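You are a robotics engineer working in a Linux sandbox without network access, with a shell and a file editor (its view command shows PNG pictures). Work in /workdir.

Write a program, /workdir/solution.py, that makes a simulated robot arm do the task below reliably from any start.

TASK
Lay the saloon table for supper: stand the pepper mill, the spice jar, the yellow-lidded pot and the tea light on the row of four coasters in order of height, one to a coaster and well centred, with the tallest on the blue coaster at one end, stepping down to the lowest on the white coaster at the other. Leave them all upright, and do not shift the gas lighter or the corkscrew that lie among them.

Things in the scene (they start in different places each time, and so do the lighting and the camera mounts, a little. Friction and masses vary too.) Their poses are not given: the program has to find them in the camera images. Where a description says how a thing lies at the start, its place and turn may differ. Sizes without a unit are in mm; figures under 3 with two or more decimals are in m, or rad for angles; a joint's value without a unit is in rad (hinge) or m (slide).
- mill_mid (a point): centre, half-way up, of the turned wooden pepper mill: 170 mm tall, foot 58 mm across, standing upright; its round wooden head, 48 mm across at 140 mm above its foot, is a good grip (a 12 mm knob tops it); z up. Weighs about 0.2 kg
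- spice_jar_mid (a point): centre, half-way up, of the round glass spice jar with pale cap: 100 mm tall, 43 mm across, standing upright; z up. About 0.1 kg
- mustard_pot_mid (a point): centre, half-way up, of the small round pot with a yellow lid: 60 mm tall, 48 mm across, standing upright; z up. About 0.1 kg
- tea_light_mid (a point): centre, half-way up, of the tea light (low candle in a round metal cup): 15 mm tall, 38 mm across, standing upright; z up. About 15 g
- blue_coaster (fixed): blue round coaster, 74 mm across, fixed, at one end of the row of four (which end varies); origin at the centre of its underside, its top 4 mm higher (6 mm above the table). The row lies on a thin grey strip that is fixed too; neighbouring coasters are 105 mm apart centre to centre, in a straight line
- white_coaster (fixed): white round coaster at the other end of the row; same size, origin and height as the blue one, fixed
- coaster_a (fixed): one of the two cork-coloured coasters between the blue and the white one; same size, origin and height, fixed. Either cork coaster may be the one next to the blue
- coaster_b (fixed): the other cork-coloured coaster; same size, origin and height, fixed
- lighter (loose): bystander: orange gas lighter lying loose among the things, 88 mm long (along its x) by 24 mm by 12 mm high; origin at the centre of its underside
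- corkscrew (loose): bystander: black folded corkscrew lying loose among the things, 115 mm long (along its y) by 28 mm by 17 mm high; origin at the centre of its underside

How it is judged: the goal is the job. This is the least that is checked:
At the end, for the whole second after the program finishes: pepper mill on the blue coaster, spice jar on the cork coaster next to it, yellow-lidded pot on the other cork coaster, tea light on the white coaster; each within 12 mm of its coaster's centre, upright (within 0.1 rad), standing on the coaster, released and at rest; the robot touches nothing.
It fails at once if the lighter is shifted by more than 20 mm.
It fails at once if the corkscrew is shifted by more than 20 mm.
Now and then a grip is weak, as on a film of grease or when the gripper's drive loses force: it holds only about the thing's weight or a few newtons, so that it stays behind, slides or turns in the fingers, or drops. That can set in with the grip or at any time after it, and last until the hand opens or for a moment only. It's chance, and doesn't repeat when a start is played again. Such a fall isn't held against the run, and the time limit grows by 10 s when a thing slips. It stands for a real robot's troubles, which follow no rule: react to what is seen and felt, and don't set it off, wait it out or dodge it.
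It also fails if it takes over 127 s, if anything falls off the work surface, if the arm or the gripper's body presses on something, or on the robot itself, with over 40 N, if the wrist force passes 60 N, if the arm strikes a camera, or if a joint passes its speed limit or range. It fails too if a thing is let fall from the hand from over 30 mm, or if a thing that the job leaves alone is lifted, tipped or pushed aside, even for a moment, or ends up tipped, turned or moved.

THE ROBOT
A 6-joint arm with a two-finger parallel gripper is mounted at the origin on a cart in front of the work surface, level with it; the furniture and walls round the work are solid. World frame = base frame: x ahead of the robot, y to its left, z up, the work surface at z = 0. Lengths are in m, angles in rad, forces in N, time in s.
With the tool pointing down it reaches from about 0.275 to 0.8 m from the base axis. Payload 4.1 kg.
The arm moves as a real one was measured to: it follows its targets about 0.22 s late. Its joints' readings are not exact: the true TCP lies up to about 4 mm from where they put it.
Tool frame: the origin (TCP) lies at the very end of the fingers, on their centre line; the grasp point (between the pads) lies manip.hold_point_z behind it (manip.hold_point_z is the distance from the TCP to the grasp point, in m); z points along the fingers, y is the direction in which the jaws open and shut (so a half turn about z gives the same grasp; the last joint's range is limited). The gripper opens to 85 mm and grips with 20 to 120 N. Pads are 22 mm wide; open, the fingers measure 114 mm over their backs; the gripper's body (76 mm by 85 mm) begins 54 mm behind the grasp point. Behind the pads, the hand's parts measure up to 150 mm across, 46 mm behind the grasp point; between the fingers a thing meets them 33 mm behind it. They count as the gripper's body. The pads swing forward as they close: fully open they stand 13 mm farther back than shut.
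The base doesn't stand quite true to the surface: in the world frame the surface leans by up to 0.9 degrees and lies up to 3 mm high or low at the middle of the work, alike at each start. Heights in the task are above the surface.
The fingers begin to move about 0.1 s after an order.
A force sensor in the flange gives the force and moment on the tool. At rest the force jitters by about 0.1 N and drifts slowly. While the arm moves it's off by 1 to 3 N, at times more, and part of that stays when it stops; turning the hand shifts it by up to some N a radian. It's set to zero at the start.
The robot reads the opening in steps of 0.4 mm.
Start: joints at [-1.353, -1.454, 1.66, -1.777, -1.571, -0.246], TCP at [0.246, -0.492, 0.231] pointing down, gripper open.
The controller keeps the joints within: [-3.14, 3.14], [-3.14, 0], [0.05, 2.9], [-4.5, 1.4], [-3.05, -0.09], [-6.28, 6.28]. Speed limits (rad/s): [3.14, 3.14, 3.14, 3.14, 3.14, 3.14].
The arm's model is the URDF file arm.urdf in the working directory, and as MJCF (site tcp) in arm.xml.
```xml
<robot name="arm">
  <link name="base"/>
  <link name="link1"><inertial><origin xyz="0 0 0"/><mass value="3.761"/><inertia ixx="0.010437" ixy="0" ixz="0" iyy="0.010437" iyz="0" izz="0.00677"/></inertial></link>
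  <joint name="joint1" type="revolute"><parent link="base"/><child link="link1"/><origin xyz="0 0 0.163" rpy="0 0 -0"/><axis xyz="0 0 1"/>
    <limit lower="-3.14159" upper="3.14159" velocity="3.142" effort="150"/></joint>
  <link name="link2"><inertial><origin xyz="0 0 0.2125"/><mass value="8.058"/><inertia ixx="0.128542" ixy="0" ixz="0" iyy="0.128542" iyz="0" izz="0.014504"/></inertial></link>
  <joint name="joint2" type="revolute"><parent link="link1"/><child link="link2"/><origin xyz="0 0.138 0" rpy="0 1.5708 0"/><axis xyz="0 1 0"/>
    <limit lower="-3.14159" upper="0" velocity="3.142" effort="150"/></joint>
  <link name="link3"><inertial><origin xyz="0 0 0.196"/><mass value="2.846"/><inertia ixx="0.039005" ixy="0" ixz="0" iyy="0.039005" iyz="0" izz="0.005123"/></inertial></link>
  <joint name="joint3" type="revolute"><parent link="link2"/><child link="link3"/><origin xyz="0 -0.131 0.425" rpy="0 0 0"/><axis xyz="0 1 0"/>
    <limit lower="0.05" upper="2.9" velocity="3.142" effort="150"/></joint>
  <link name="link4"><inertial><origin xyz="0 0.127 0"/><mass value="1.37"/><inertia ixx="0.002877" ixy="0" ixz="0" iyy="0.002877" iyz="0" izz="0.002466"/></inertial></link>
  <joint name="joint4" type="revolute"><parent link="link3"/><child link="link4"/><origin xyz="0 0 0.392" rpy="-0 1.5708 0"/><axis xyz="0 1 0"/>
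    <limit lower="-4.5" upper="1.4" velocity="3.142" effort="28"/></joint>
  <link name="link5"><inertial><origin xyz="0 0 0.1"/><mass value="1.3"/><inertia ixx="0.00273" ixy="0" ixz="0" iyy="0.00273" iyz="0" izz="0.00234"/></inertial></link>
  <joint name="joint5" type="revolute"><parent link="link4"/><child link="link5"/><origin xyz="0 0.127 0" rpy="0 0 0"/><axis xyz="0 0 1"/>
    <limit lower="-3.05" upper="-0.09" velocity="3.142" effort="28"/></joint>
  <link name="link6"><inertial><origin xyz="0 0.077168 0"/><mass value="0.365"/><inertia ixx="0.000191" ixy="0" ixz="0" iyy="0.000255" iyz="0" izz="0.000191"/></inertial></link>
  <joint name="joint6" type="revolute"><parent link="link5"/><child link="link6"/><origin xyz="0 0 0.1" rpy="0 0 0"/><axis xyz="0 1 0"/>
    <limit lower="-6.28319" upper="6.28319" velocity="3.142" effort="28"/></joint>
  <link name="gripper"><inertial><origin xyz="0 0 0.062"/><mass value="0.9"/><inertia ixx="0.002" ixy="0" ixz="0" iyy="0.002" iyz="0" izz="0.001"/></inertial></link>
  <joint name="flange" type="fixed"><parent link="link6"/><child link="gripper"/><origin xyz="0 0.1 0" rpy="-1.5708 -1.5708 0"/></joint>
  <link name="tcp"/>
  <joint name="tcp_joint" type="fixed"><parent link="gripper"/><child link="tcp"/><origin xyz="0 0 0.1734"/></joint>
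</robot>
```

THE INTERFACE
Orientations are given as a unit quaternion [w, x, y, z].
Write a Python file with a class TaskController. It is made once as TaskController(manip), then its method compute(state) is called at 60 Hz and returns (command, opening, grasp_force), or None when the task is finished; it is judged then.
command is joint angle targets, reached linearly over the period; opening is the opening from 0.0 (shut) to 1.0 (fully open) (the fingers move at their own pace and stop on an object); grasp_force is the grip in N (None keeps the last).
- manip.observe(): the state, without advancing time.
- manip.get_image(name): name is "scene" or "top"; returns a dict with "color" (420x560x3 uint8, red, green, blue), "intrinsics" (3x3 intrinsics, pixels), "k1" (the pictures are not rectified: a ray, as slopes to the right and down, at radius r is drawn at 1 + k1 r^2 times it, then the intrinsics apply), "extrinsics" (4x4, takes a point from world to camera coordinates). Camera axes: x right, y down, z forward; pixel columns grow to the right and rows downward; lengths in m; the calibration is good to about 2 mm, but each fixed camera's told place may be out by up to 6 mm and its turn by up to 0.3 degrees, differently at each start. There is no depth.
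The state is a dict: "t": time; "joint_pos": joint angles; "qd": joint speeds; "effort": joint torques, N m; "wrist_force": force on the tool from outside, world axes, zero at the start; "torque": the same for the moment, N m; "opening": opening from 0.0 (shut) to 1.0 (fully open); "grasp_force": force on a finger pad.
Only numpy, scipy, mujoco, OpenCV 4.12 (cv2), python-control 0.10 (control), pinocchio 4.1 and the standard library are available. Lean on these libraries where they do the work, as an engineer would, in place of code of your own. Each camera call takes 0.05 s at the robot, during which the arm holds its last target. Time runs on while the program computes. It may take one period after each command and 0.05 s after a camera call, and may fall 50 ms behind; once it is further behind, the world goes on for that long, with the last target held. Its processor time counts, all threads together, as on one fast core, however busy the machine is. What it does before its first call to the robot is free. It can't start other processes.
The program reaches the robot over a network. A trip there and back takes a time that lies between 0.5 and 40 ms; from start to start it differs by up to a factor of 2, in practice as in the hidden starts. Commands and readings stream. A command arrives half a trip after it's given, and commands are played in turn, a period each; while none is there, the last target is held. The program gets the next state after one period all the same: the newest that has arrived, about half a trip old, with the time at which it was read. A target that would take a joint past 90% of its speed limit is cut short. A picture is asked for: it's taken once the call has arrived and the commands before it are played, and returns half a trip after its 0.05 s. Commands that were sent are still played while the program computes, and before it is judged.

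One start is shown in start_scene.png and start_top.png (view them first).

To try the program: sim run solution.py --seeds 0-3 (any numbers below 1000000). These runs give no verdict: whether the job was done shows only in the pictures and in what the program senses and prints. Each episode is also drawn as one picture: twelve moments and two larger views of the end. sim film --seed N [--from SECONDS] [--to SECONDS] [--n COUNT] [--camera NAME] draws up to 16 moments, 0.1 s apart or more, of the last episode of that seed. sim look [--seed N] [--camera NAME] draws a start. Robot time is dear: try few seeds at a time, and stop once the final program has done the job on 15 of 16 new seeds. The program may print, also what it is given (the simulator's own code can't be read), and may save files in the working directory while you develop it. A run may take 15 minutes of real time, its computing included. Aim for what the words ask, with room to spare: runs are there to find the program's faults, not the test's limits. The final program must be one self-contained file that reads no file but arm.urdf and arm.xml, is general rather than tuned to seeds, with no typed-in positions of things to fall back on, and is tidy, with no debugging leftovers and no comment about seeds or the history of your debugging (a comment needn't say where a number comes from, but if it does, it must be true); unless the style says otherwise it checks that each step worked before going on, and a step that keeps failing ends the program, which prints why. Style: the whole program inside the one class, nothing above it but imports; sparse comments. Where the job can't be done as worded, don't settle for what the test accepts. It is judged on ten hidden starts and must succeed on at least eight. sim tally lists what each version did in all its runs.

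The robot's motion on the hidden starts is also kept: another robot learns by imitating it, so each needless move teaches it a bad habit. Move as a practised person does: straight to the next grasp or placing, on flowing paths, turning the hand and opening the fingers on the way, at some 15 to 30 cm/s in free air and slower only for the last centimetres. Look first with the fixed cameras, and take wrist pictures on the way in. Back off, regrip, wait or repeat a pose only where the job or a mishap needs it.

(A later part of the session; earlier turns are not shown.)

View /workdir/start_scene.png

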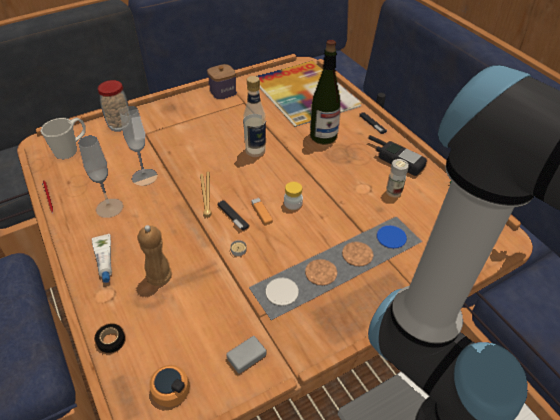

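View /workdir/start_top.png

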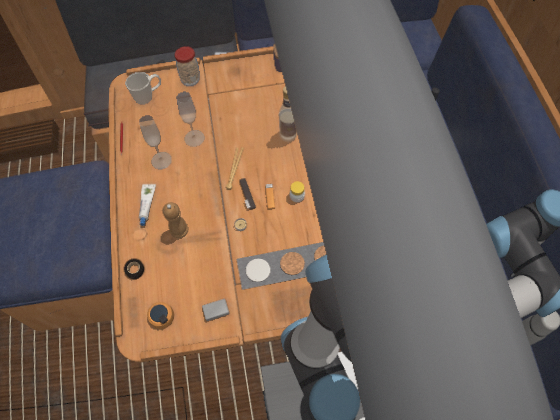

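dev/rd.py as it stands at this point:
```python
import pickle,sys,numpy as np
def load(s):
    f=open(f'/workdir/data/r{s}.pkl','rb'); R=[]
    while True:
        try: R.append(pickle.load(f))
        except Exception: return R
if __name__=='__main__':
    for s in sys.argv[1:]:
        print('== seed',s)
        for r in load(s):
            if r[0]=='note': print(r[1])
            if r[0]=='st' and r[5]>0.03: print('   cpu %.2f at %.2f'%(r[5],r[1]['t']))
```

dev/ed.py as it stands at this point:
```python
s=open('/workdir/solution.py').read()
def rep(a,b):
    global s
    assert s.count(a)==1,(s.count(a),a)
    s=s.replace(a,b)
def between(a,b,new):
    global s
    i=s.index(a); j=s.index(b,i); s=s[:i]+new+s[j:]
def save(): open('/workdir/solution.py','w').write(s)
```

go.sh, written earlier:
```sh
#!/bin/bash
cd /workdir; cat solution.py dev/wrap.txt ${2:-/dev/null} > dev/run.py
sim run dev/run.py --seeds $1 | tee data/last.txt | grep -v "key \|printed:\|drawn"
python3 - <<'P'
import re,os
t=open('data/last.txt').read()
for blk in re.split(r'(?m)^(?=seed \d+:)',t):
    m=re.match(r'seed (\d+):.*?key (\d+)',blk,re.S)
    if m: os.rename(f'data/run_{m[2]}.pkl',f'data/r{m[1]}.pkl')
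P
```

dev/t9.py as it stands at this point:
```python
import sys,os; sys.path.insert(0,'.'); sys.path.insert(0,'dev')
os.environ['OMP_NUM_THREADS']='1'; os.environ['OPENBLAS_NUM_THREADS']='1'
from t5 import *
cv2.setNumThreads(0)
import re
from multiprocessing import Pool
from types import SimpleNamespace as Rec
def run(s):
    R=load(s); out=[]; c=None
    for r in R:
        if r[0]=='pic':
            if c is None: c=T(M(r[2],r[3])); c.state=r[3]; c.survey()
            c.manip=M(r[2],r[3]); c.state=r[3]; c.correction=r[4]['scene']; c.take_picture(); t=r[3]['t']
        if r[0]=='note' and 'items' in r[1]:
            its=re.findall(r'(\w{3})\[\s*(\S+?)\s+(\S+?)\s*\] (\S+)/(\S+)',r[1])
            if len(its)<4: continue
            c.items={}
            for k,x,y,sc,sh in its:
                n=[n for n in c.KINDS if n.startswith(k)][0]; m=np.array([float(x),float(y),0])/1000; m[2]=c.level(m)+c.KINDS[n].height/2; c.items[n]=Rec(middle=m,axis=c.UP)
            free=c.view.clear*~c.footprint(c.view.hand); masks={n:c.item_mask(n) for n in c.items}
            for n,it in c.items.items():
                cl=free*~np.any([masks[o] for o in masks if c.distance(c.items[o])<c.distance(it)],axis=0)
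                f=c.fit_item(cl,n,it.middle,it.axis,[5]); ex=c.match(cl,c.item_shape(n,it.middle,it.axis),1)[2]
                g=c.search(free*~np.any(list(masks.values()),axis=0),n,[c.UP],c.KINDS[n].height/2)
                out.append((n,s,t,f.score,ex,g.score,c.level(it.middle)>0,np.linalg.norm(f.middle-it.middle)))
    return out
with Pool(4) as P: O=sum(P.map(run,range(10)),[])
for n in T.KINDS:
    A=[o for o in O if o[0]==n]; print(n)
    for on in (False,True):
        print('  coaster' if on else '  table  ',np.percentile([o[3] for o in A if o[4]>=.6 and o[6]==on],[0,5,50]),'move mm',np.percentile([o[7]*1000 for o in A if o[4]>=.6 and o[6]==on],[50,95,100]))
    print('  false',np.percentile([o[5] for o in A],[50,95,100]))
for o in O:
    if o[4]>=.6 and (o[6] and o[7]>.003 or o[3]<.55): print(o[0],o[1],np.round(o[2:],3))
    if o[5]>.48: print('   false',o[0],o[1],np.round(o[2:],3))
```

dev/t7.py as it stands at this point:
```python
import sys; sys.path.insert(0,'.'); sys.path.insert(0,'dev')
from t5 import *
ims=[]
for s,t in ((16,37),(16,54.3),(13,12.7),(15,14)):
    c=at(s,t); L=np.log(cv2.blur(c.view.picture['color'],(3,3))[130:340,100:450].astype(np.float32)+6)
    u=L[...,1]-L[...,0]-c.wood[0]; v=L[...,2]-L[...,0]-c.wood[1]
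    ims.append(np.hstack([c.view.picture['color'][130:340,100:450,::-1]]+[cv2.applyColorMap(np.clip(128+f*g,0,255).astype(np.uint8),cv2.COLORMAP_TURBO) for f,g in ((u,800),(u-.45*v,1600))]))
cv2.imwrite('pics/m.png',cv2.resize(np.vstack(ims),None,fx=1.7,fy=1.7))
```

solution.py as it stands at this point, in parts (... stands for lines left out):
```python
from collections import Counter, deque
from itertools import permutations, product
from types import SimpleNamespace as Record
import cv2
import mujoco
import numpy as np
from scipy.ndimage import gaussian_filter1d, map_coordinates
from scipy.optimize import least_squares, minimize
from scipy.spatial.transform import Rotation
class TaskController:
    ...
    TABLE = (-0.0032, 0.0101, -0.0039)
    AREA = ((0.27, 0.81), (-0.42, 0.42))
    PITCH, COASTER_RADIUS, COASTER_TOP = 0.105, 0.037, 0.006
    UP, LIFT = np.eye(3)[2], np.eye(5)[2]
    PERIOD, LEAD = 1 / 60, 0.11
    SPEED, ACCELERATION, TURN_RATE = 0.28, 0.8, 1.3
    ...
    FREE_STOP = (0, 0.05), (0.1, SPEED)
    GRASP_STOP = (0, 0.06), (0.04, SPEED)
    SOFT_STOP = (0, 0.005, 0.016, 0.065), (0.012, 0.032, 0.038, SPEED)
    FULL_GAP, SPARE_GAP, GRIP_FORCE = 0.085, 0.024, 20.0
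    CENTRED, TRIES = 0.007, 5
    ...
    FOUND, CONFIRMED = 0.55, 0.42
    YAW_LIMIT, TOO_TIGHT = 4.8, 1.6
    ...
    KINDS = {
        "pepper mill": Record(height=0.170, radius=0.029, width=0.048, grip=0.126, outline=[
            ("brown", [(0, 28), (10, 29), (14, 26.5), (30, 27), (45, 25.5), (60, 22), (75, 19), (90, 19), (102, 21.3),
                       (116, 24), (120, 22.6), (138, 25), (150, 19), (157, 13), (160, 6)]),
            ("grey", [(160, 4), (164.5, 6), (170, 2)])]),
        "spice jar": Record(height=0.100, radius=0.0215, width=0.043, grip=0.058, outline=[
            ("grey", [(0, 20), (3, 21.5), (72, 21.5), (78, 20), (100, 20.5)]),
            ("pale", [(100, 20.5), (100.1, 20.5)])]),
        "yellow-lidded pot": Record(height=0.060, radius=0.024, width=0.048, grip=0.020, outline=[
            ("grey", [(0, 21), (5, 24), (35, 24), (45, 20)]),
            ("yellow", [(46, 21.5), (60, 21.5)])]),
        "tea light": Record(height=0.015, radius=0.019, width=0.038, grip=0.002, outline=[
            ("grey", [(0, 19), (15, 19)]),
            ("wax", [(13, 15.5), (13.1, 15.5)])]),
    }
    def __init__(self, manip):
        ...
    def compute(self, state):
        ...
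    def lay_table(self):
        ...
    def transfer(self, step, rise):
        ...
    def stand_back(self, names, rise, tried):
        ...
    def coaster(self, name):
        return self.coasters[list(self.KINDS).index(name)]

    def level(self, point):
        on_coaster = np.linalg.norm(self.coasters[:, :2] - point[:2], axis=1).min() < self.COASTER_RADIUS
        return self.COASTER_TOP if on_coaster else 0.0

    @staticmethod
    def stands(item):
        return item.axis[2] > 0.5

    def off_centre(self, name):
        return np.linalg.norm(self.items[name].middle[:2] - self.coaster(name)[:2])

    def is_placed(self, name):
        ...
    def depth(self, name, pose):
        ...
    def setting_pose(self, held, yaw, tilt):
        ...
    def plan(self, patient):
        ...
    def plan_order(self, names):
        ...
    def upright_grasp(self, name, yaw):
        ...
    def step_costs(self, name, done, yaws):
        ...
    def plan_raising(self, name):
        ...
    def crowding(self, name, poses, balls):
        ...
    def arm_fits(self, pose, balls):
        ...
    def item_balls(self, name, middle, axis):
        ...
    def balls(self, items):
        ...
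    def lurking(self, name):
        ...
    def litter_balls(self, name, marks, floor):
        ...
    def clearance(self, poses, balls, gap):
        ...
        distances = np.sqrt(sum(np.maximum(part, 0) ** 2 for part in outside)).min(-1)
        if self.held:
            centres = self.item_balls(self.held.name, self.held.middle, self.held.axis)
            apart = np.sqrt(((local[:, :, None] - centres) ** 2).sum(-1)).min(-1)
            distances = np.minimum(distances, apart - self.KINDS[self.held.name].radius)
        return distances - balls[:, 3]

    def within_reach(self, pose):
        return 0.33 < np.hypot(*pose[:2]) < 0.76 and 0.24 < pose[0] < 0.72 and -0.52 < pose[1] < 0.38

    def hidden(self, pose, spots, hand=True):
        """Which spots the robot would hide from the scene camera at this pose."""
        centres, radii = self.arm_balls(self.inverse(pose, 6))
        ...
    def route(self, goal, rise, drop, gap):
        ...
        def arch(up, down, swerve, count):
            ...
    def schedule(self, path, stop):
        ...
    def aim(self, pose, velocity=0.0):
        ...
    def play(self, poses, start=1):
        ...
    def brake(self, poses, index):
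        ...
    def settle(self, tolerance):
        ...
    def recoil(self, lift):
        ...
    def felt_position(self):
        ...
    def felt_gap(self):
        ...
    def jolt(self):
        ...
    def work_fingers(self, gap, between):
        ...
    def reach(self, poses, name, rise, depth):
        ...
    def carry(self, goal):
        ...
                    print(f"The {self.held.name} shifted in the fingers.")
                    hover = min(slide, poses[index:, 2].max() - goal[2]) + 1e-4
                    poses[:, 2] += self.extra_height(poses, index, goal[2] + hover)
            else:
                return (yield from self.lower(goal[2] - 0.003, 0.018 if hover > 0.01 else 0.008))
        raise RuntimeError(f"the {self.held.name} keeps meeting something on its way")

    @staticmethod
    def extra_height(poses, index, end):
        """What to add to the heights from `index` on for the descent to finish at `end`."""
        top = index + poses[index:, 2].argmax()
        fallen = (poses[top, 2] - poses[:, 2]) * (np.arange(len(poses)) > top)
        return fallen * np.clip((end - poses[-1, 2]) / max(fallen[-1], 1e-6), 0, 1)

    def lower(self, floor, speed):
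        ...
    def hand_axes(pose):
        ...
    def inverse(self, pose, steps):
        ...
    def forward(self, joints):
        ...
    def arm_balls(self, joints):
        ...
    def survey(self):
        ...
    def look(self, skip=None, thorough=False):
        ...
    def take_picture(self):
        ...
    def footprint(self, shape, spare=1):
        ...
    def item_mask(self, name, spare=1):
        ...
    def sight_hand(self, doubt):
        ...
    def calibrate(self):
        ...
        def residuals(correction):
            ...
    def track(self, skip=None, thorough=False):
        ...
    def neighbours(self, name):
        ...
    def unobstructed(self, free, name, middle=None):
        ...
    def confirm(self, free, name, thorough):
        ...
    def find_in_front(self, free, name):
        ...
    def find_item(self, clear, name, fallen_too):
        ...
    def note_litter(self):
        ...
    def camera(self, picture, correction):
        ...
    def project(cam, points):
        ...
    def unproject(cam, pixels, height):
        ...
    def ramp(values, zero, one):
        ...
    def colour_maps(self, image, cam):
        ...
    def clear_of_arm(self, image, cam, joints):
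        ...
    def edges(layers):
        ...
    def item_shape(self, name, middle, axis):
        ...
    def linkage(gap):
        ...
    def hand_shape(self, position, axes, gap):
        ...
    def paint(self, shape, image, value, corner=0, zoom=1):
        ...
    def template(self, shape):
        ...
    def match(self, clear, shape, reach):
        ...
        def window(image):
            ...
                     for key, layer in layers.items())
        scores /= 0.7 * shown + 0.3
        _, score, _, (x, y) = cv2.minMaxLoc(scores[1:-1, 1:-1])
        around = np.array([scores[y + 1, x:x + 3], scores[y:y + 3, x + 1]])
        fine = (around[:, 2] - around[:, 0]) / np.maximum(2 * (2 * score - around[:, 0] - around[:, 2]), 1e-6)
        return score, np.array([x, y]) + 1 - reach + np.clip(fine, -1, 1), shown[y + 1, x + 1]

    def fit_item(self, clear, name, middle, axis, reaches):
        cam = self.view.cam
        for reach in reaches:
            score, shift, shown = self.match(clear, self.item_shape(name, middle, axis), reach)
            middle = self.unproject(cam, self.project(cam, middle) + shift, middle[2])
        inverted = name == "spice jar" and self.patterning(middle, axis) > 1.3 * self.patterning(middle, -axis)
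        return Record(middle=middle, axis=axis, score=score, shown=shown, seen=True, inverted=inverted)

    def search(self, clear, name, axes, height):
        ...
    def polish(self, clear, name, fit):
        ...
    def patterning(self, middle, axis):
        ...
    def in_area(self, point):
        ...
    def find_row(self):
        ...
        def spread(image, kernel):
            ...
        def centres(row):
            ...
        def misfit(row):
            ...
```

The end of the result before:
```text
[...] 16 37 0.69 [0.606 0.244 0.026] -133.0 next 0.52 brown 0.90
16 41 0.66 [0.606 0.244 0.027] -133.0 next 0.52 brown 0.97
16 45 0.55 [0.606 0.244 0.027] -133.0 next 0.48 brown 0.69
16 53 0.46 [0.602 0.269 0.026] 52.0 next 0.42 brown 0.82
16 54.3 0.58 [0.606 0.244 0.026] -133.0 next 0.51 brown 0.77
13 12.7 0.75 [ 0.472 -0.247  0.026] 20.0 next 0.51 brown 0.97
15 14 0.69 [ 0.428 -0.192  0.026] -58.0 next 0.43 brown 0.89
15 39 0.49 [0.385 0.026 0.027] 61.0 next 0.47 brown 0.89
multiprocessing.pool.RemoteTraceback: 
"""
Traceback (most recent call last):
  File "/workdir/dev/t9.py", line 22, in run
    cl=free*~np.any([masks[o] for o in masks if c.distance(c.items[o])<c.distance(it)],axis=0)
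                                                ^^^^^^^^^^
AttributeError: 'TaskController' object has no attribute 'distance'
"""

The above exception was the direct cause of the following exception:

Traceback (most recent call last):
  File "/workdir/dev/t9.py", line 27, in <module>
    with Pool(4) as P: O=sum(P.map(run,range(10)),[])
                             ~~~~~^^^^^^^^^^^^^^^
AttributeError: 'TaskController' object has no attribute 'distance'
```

```bash
cd /workdir; sed -i 's/^def run(s):/T.distance=lambda c,i:np.linalg.norm(i.middle[:2]-c.view.cam.place[:2])\ndef run(s):/' dev/t9.py; timeout 900 python3 dev/t9.py | head -4; dev/go.sh 151,168,179,219; dev/go.sh 16 dev/topple.txt; python3 dev/rd.py 168 219 | grep "step\|=="
```

```text
pepper mill
  table   [0.578 0.6   0.723] move mm [2.095 5.6   5.747]
  coaster [0.604 0.658 0.801] move mm [0.537 1.728 2.21 ]
  false [0.342 0.391 0.425]
seed 151: ran (25.12 s, 0.51 s of it while the program computed)
  peaks (forces smoothed over 0.04 s; joint_speed as a share of its limit): {'wrist_N': 11.09, 'joint_speed': 0.26}
    All four stand on their coasters. Seen off centre: pepper mill 1.4 mm, spice jar 1.1 mm, yellow-lidded pot 0.4 mm, tea light 1.1 mm.
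    t=23.8 FINAL {'pep': ([0.2, -1.4], 0.68), 'spi': ([0.4, -1.1], 0.68), 'yel': ([-0.1, -0.4], 0.84), 'tea': ([0.3, 1.0], 0.58)}
seed 168: ran (28.17 s, 0.63 s of it while the program computed)
  peaks (forces smoothed over 0.04 s; joint_speed as a share of its limit): {'wrist_N': 19.66, 'joint_speed': 0.26}
    The yellow-lidded pot shifted in the fingers.
    All four stand on their coasters. Seen off centre: pepper mill 3.0 mm, spice jar 0.2 mm, yellow-lidded pot 0.1 mm, tea light 0.5 mm.
    t=26.8 FINAL {'pep': ([-2.5, -1.7], 0.78), 'yel': ([0.1, -0.1], 0.84), 'tea': ([-0.2, -0.5], 0.67), 'spi': ([0.1, -0.1], 0.76)}
seed 179: ran (24.44 s, 0.53 s of it while the program computed)
  peaks (forces smoothed over 0.04 s; joint_speed as a share of its limit): {'wrist_N': 10.3, 'joint_speed': 0.23}
    All four stand on their coasters. Seen off centre: pepper mill 1.4 mm, spice jar 0.6 mm, yellow-lidded pot 0.2 mm, tea light 0.2 mm.
    t=23.1 FINAL {'spi': ([0.6, -0.3], 0.69), 'pep': ([1.0, 1.0], 0.78), 'yel': ([0.1, -0.2], 0.81), 'tea': ([0.1, -0.2], 0.58)}
seed 219: ran (24.81 s, 0.69 s of it while the program computed)
  peaks (forces smoothed over 0.04 s; joint_speed as a share of its limit): {'wrist_N': 11.01, 'joint_speed': 0.26}
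    All four stand on their coasters. Seen off centre: pepper mill 1.9 mm, spice jar 0.0 mm, yellow-lidded pot 0.3 mm, tea light 0.2 mm.
    t=23.4 FINAL {'pep': ([-1.7, -0.9], 0.7), 'spi': ([-0.0, -0.0], 0.67), 'yel': ([-0.2, -0.2], 0.78), 'tea': ([0.0, 0.2], 0.63)}
4 run
seed 16: ran (63.95 s, 3.73 s of it while the program computed)
  peaks (forces smoothed over 0.04 s; joint_speed as a share of its limit): {'wrist_N': 10.64, 'joint_speed': 0.57}
    Lost the spice jar on the way.
    Lost the yellow-lidded pot on the way.
    Lost the pepper mill on the way.
    The pepper mill shifted in the fingers.
    All four stand on their coasters. Seen off centre: pepper mill 3.5 mm, spice jar 1.4 mm, yellow-lidded pot 5.1 mm, tea light 1.2 mm.
    t=62.6 FINAL {'tea': ([-0.5, 1.1], 0.76), 'pep': ([3.1, -1.5], 0.8), 'spi': ([-1.3, -0.5], 0.79), 'yel': ([-2.9, 4.2], 0.82)}
1 run
== seed 168
0.06 step pepper mill [ 0.599  0.055  0.126 -1.107  0.   ] [-1.11  0.  ]
7.19 step yellow-lidded pot [ 0.576 -0.245  0.02  -1.107  0.   ] [-1.11  0.  ]
14.60 step tea light [ 0.715 -0.016  0.002 -1.107  0.   ] [-1.11  0.  ]
19.83 step spice jar [ 0.577  0.224  0.058 -1.369  0.   ] [-1.37  0.  ]
== seed 219
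0.06 step pepper mill [ 0.553  0.017  0.126 -1.107  0.   ] [-1.11  0.  ]
6.67 step spice jar [ 0.665 -0.208  0.058 -1.107  0.   ] [-1.11  0.  ]
11.97 step yellow-lidded pot [ 0.634 -0.035  0.02  -1.107  0.   ] [-1.11  0.  ]
16.83 step tea light [ 0.593  0.335  0.002 -1.107  0.   ] [-1.11  0.  ]
```

```bash
cd /workdir; awk 'length>120{print FNR": "$0}' solution.py; python3 - <<'E'
import ast,re
s=open('solution.py').read(); t=ast.parse(s); c=[n for n in t.body if isinstance(n,ast.ClassDef)][0]
for n in c.body:
    names=[n.name] if isinstance(n,ast.FunctionDef) else [x.id for a in getattr(n,'targets',[]) for x in ast.walk(a) if isinstance(x,ast.Name)]
    for k in names:
        if len(re.findall(r'\b'+k+r'\b',s))<2: print('unused',k)
    if isinstance(n,ast.FunctionDef):
        st={x.id for x in ast.walk(n) if isinstance(x,ast.Name) and isinstance(x.ctx,ast.Store)}|{a.arg for a in n.args.args}; ld={x.id for x in ast.walk(n) if isinstance(x,ast.Name) and isinstance(x.ctx,ast.Load)}
        if st-ld-{'_'}: print(n.name,st-ld-{'_'})
print([type(n).__name__ for n in t.body], s.count('\n'))
E
grep -n "\.shown\|#" solution.py
```

```text
223:                 first = first or Record(name=name, grasp=self.upright_grasp(name, yaws[pick]), setting=(yaws[facing], 0))
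681:         nearer = [other for other in self.neighbours(name) if np.linalg.norm(self.items[other].middle[:2] - eye) < limit]
901:         return max((self.polish(clear, name, fit) for fit in fits), key=lambda fit: fit.score * self.in_area(fit.middle))
908:             fit = max((self.fit_item(clear, name, fit.middle, axis, [reach]) for axis in axes), key=lambda fit: fit.score)
unused __init__
unused compute
within_reach {'self'}
['ImportFrom', 'ImportFrom', 'ImportFrom', 'Import', 'Import', 'Import', 'ImportFrom', 'ImportFrom', 'ImportFrom', 'ClassDef'] 966
20:    # Table top in the base frame, z = a + b x + c y, measured by touching it with the fingertips.
27:    # Speed limits near the end of a move, as (distances left, speeds).
33:    # Match scores that count as a find, and as a confirmation where an item is expected.
37:    # In coaster order, blue first. `width` is at the grip, `grip` is the TCP's height above the foot.
38:    # Outlines are (colour, [(height, radius) in mm]).
82:    # The job
192:    # Planning
249:            costs += 1 - item.shown
320:        # Anything much broader than the lighter and the corkscrew is taken to be taller too.
334:        # Boxes round the fingertips, links, knuckles, body and flange: half length, half width, from, to.
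423:    # Moving
509:        # The lift is straight for as long as an item that stayed behind would be between the fingers.
530:                    # It may now hang lower in the fingers, so the hand stays high until it is over the coaster.
556:    # Kinematics
593:    # Keeping track of the table
602:        # The second pass knows which item hides which.
720:        # What seems to lie on its side may be rolling, or be the arm's shadow: a second look must confirm it.
736:    # The camera
778:        # The mill is darker than the table, or in front light a little greener; overexposure spoils that hue.
806:    # Shapes, as lists of (colour, corner points of a convex piece)
```

```bash
cd /workdir; python3 - <<'E'
import sys; sys.path.insert(0,'dev')
from ed import *
rep("""                first = first or Record(name=name, grasp=self.upright_grasp(name, yaws[pick]), setting=(yaws[facing], 0))
""","""                if not count:
                    first = Record(name=name, grasp=self.upright_grasp(name, yaws[pick]), setting=(yaws[facing], 0))
""")
rep("self.neighbours(name) if np.linalg.norm","self.neighbours(name)\n                  if np.linalg.norm")
rep("""        return max((self.polish(clear, name, fit) for fit in fits), key=lambda fit: fit.score * self.in_area(fit.middle))
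""","""        fits = [self.polish(clear, name, fit) for fit in fits]
        return max(fits, key=lambda fit: fit.score * self.in_area(fit.middle))
""")
rep("""            fit = max((self.fit_item(clear, name, fit.middle, axis, [reach]) for axis in axes), key=lambda fit: fit.score)
""","""            fits = [self.fit_item(clear, name, fit.middle, axis, [reach]) for axis in axes]
            fit = max(fits, key=lambda fit: fit.score)
""")
rep("    def within_reach(self, pose):","    @staticmethod\n    def within_reach(pose):")
rep("    def fit_item(self,","    # Finding items and coasters in the picture\n\n    def fit_item(self,")
save()
E
timeout 200 python3 dev/dry.py | wc -l; md5sum solution.py; sim run solution.py --seeds 300-307 | tee data/f1.txt
```

```text
24
b5a209c9f6dd5af78bf6900e0f8ffcd3  solution.py
seed 300: ran (27.11 s, 0.5 s of it while the program computed)
  peaks (forces smoothed over 0.04 s; joint_speed as a share of its limit): {'wrist_N': 8.82, 'joint_speed': 0.25}
  printed:
    All four stand on their coasters. Seen off centre: pepper mill 2.2 mm, spice jar 1.2 mm, yellow-lidded pot 2.0 mm, tea light 1.8 mm.
seed 301: ran (24.88 s, 0.47 s of it while the program computed)
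  peaks (forces smoothed over 0.04 s; joint_speed as a share of its limit): {'wrist_N': 10.05, 'joint_speed': 0.26}
  printed:
    All four stand on their coasters. Seen off centre: pepper mill 0.9 mm, spice jar 1.3 mm, yellow-lidded pot 0.7 mm, tea light 1.8 mm.
seed 302: ran (25.58 s, 0.45 s of it while the program computed)
  peaks (forces smoothed over 0.04 s; joint_speed as a share of its limit): {'wrist_N': 6.26, 'joint_speed': 0.28}
  printed:
    All four stand on their coasters. Seen off centre: pepper mill 1.5 mm, spice jar 0.3 mm, yellow-lidded pot 1.2 mm, tea light 0.9 mm.
seed 303: ran (25.8 s, 0.63 s of it while the program computed)
  peaks (forces smoothed over 0.04 s; joint_speed as a share of its limit): {'wrist_N': 8.91, 'joint_speed': 0.28}
  printed:
    All four stand on their coasters. Seen off centre: pepper mill 1.0 mm, spice jar 0.8 mm, yellow-lidded pot 0.9 mm, tea light 1.5 mm.
seed 304: ran (26.66 s, 0.49 s of it while the program computed)
  peaks (forces smoothed over 0.04 s; joint_speed as a share of its limit): {'wrist_N': 7.92, 'joint_speed': 0.21}
  printed:
    All four stand on their coasters. Seen off centre: pepper mill 1.5 mm, spice jar 0.9 mm, yellow-lidded pot 1.0 mm, tea light 1.0 mm.
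seed 305: ran (25.45 s, 0.43 s of it while the program computed)
  peaks (forces smoothed over 0.04 s; joint_speed as a share of its limit): {'wrist_N': 9.97, 'joint_speed': 0.23}
  printed:
    All four stand on their coasters. Seen off centre: pepper mill 0.5 mm, spice jar 0.4 mm, yellow-lidded pot 0.5 mm, tea light 1.1 mm.
seed 306: ran (25.27 s, 0.51 s of it while the program computed)
  peaks (forces smoothed over 0.04 s; joint_speed as a share of its limit): {'wrist_N': 10.36, 'joint_speed': 0.27}
  printed:
    All four stand on their coasters. Seen off centre: pepper mill 0.3 mm, spice jar 0.6 mm, yellow-lidded pot 0.6 mm, tea light 0.7 mm.
seed 307: ran (28.69 s, 0.79 s of it while the program computed)
  peaks (forces smoothed over 0.04 s; joint_speed as a share of its limit): {'wrist_N': 9.93, 'joint_speed': 0.27}
  printed:
    All four stand on their coasters. Seen off centre: pepper mill 5.2 mm, spice jar 1.2 mm, yellow-lidded pot 1.0 mm, tea light 0.5 mm.
seed 300 drawn, picture: /workdir/pics/film_58_300.png
seed 301 drawn, picture: /workdir/pics/film_58_301.png
seed 302 drawn, picture: /workdir/pics/film_58_302.png
seed 303 drawn, picture: /workdir/pics/film_58_303.png
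seed 304 drawn, picture: /workdir/pics/film_58_304.png
seed 305 drawn, picture: /workdir/pics/film_58_305.png
seed 306 drawn, picture: /workdir/pics/film_58_306.png
seed 307 drawn, picture: /workdir/pics/film_58_307.png
8 run
```

View /workdir/pics/film_58_307.png

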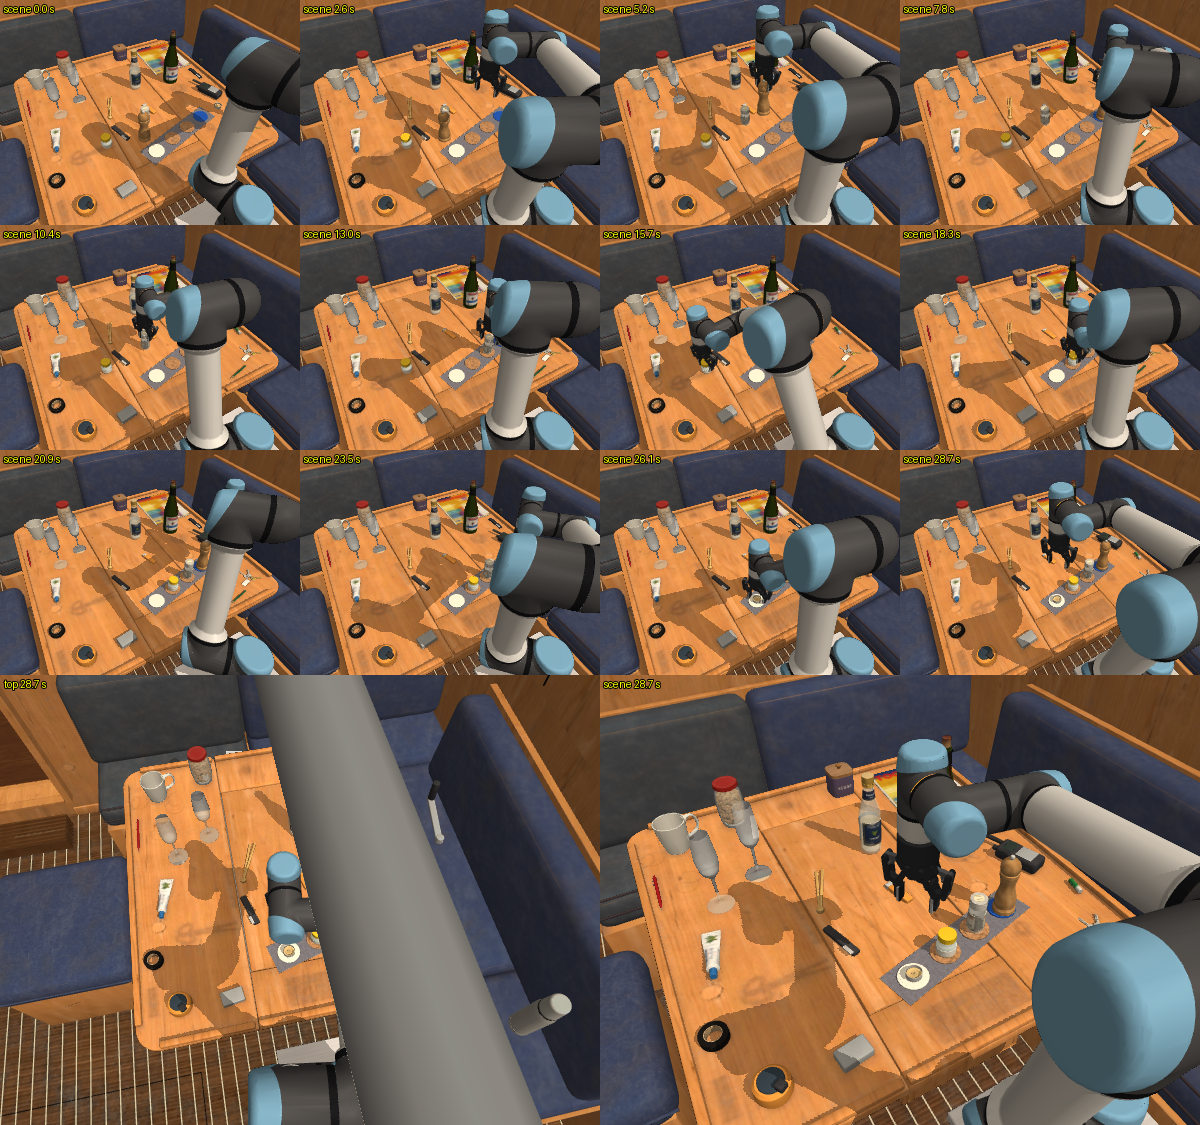

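```bash
cd /workdir; sim run solution.py --seeds 308-315 | tee data/f2.txt | grep -v "drawn\|printed:"; python3 - <<'E'
import cv2,numpy as np,glob
ims=[]
for s in range(300,316):
    im=cv2.imread(sorted(glob.glob(f'pics/film_*_{s}.png'))[-1]); z=cv2.resize(im[675+130:675+370,600+130:600+490],None,fx=1.35,fy=1.35,interpolation=cv2.INTER_CUBIC); cv2.putText(z,str(s),(5,20),0,.7,(255,255,255),2); ims.append(z)
cv2.imwrite('pics/m.png',np.vstack([np.hstack(ims[i:i+4]) for i in range(0,16,4)]))
E
sim tally; md5sum solution.py
```

View /workdir/pics/m.png

```text
seed 308: ran (34.54 s, 0.57 s of it while the program computed)
  peaks (forces smoothed over 0.04 s; joint_speed as a share of its limit): {'wrist_N': 10.04, 'joint_speed': 0.23}
    The tea light shifted in the fingers.
    Lost the tea light on the way.
    The tea light shifted in the fingers.
    Lost the tea light on the way.
    All four stand on their coasters. Seen off centre: pepper mill 0.2 mm, spice jar 1.3 mm, yellow-lidded pot 0.9 mm, tea light 1.0 mm.
seed 309: ran (26.17 s, 0.43 s of it while the program computed)
  peaks (forces smoothed over 0.04 s; joint_speed as a share of its limit): {'wrist_N': 9.39, 'joint_speed': 0.26}
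    All four stand on their coasters. Seen off centre: pepper mill 1.8 mm, spice jar 0.6 mm, yellow-lidded pot 0.5 mm, tea light 0.6 mm.
seed 310: ran (25.01 s, 0.47 s of it while the program computed)
  peaks (forces smoothed over 0.04 s; joint_speed as a share of its limit): {'wrist_N': 8.31, 'joint_speed': 0.26}
    All four stand on their coasters. Seen off centre: pepper mill 2.4 mm, spice jar 2.2 mm, yellow-lidded pot 2.1 mm, tea light 1.4 mm.
seed 311: ran (24.8 s, 0.42 s of it while the program computed)
  peaks (forces smoothed over 0.04 s; joint_speed as a share of its limit): {'wrist_N': 9.37, 'joint_speed': 0.25}
    All four stand on their coasters. Seen off centre: pepper mill 0.5 mm, spice jar 0.5 mm, yellow-lidded pot 0.8 mm, tea light 1.0 mm.
seed 312: ran (26.92 s, 0.46 s of it while the program computed)
  peaks (forces smoothed over 0.04 s; joint_speed as a share of its limit): {'wrist_N': 5.17, 'joint_speed': 0.27}
    The yellow-lidded pot shifted in the fingers.
    All four stand on their coasters. Seen off centre: pepper mill 2.8 mm, spice jar 0.5 mm, yellow-lidded pot 0.8 mm, tea light 0.6 mm.
seed 313: ran (24.37 s, 0.44 s of it while the program computed)
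  peaks (forces smoothed over 0.04 s; joint_speed as a share of its limit): {'wrist_N': 8.14, 'joint_speed': 0.24}
    All four stand on their coasters. Seen off centre: pepper mill 1.9 mm, spice jar 0.4 mm, yellow-lidded pot 0.2 mm, tea light 1.1 mm.
seed 314: ran (26.08 s, 0.73 s of it while the program computed)
  peaks (forces smoothed over 0.04 s; joint_speed as a share of its limit): {'wrist_N': 8.47, 'joint_speed': 0.26}
    All four stand on their coasters. Seen off centre: pepper mill 0.4 mm, spice jar 1.2 mm, yellow-lidded pot 0.5 mm, tea light 0.1 mm.
seed 315: ran (27.39 s, 0.46 s of it while the program computed)
  peaks (forces smoothed over 0.04 s; joint_speed as a share of its limit): {'wrist_N': 11.2, 'joint_speed': 0.28}
    The pepper mill shifted in the fingers.
    All four stand on their coasters. Seen off centre: pepper mill 6.9 mm, spice jar 0.6 mm, yellow-lidded pot 0.5 mm, tea light 0.8 mm.
8 run
versions 1-1: 2 runs
version 2, dev/probe.py: 1 runs, on seeds 0; peak wrist force 62 N, highest fall 0 mm, largest shift of a thing to be left alone 0 mm
version 3, dev/probe.py: 1 runs, on seeds 0; peak wrist force 15 N, highest fall 0 mm, largest shift of a thing to be left alone 0 mm
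version 4, dev/cap0.py: 24 runs, on seeds 0-23; peak wrist force 0 N, highest fall 0 mm, largest shift of a thing to be left alone 0 mm
version 5, dev/probe2.py: 2 runs, on seeds 11,17; peak wrist force 52 N, highest fall 0 mm, largest shift of a thing to be left alone 4 mm
version 6, dev/run.py: 2 runs, on seeds 0-1; peak wrist force 14 N, highest fall 0 mm, largest shift of a thing to be left alone 0 mm
version 7, dev/run.py: 8 runs, on seeds 2-9; peak wrist force 29 N, highest fall 0 mm, largest shift of a thing to be left alone 0 mm
version 8, dev/run.py: 2 runs, on seeds 12-13; peak wrist force 17 N, highest fall 2 mm, largest shift of a thing to be left alone 0 mm
version 9, dev/run.py: 1 runs, on seeds 14; peak wrist force 48 N, highest fall 0 mm, largest shift of a thing to be left alone 0 mm
version 10, dev/run.py: 2 runs, on seeds 15-16; peak wrist force 14 N, highest fall 2 mm, largest shift of a thing to be left alone 0 mm
version 11, dev/run.py: 4 runs, on seeds 151,168,179,219; peak wrist force 20 N, highest fall 0 mm, largest shift of a thing to be left alone 0 mm
version 12, dev/run.py: 1 runs, on seeds 16; peak wrist force 11 N, highest fall 3 mm, largest shift of a thing to be left alone 0 mm
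version 13, solution.py as it stands: 16 runs, on seeds 300-315; peak wrist force 11 N, highest fall 0 mm, largest shift of a thing to be left alone 0 mm
b5a209c9f6dd5af78bf6900e0f8ffcd3  solution.py
```

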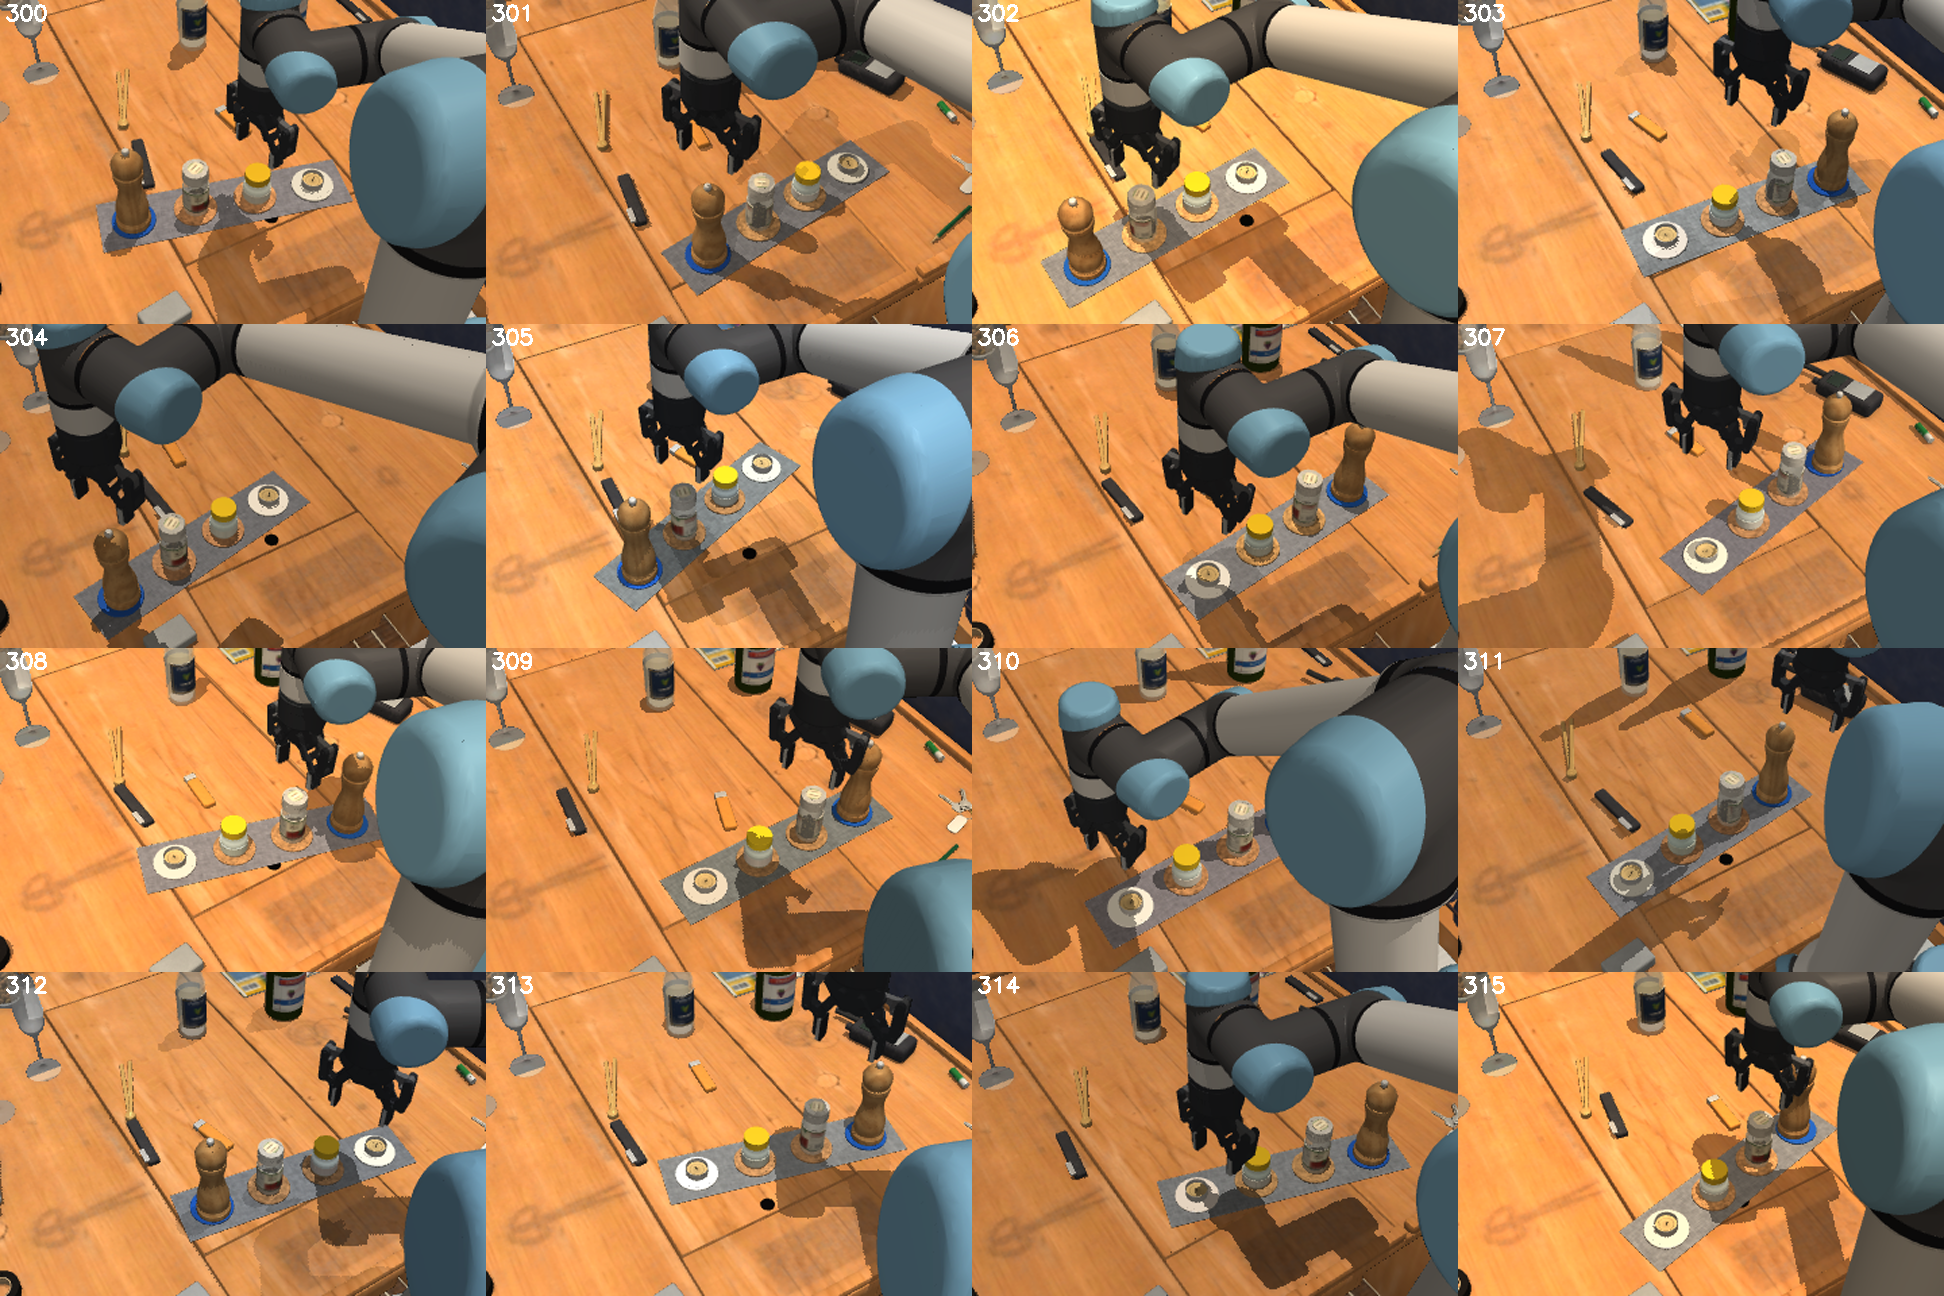

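```bash
cd /workdir; p=$(sim film --seed 310 --from 13 --to 24 --n 12 | awk '/picture/{print $NF}'); cp $p pics/m.png; echo $p
```

View /workdir/pics/m.png

```text
/workdir/pics/part_0_310.png
```

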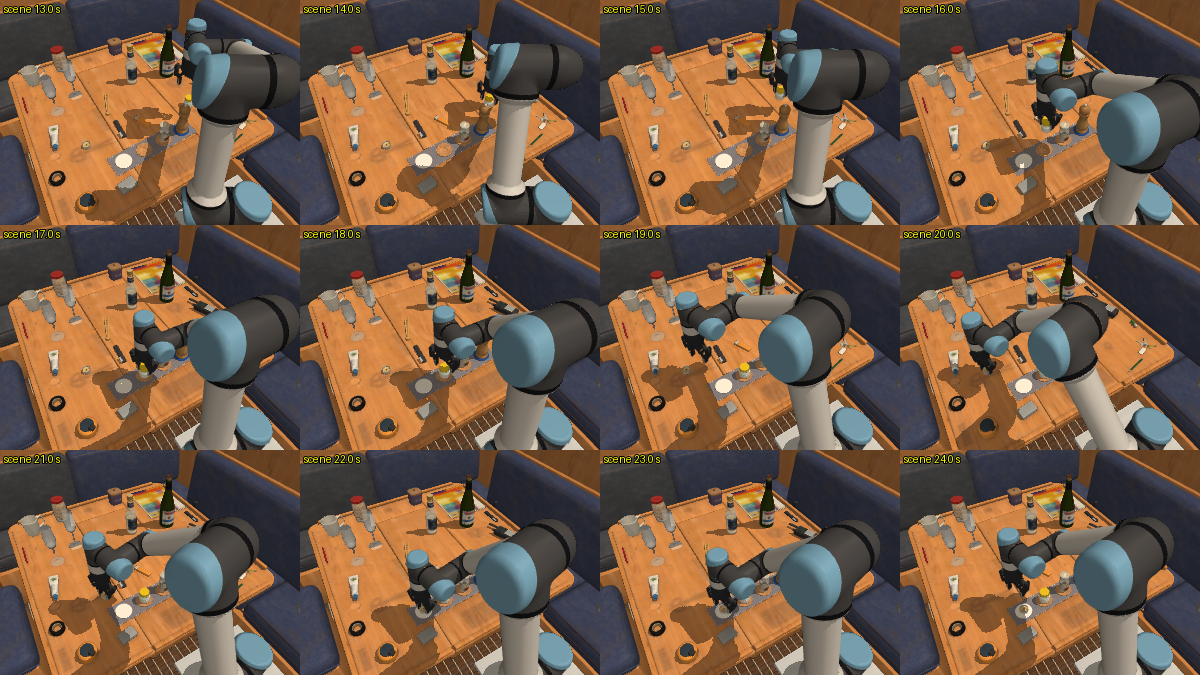

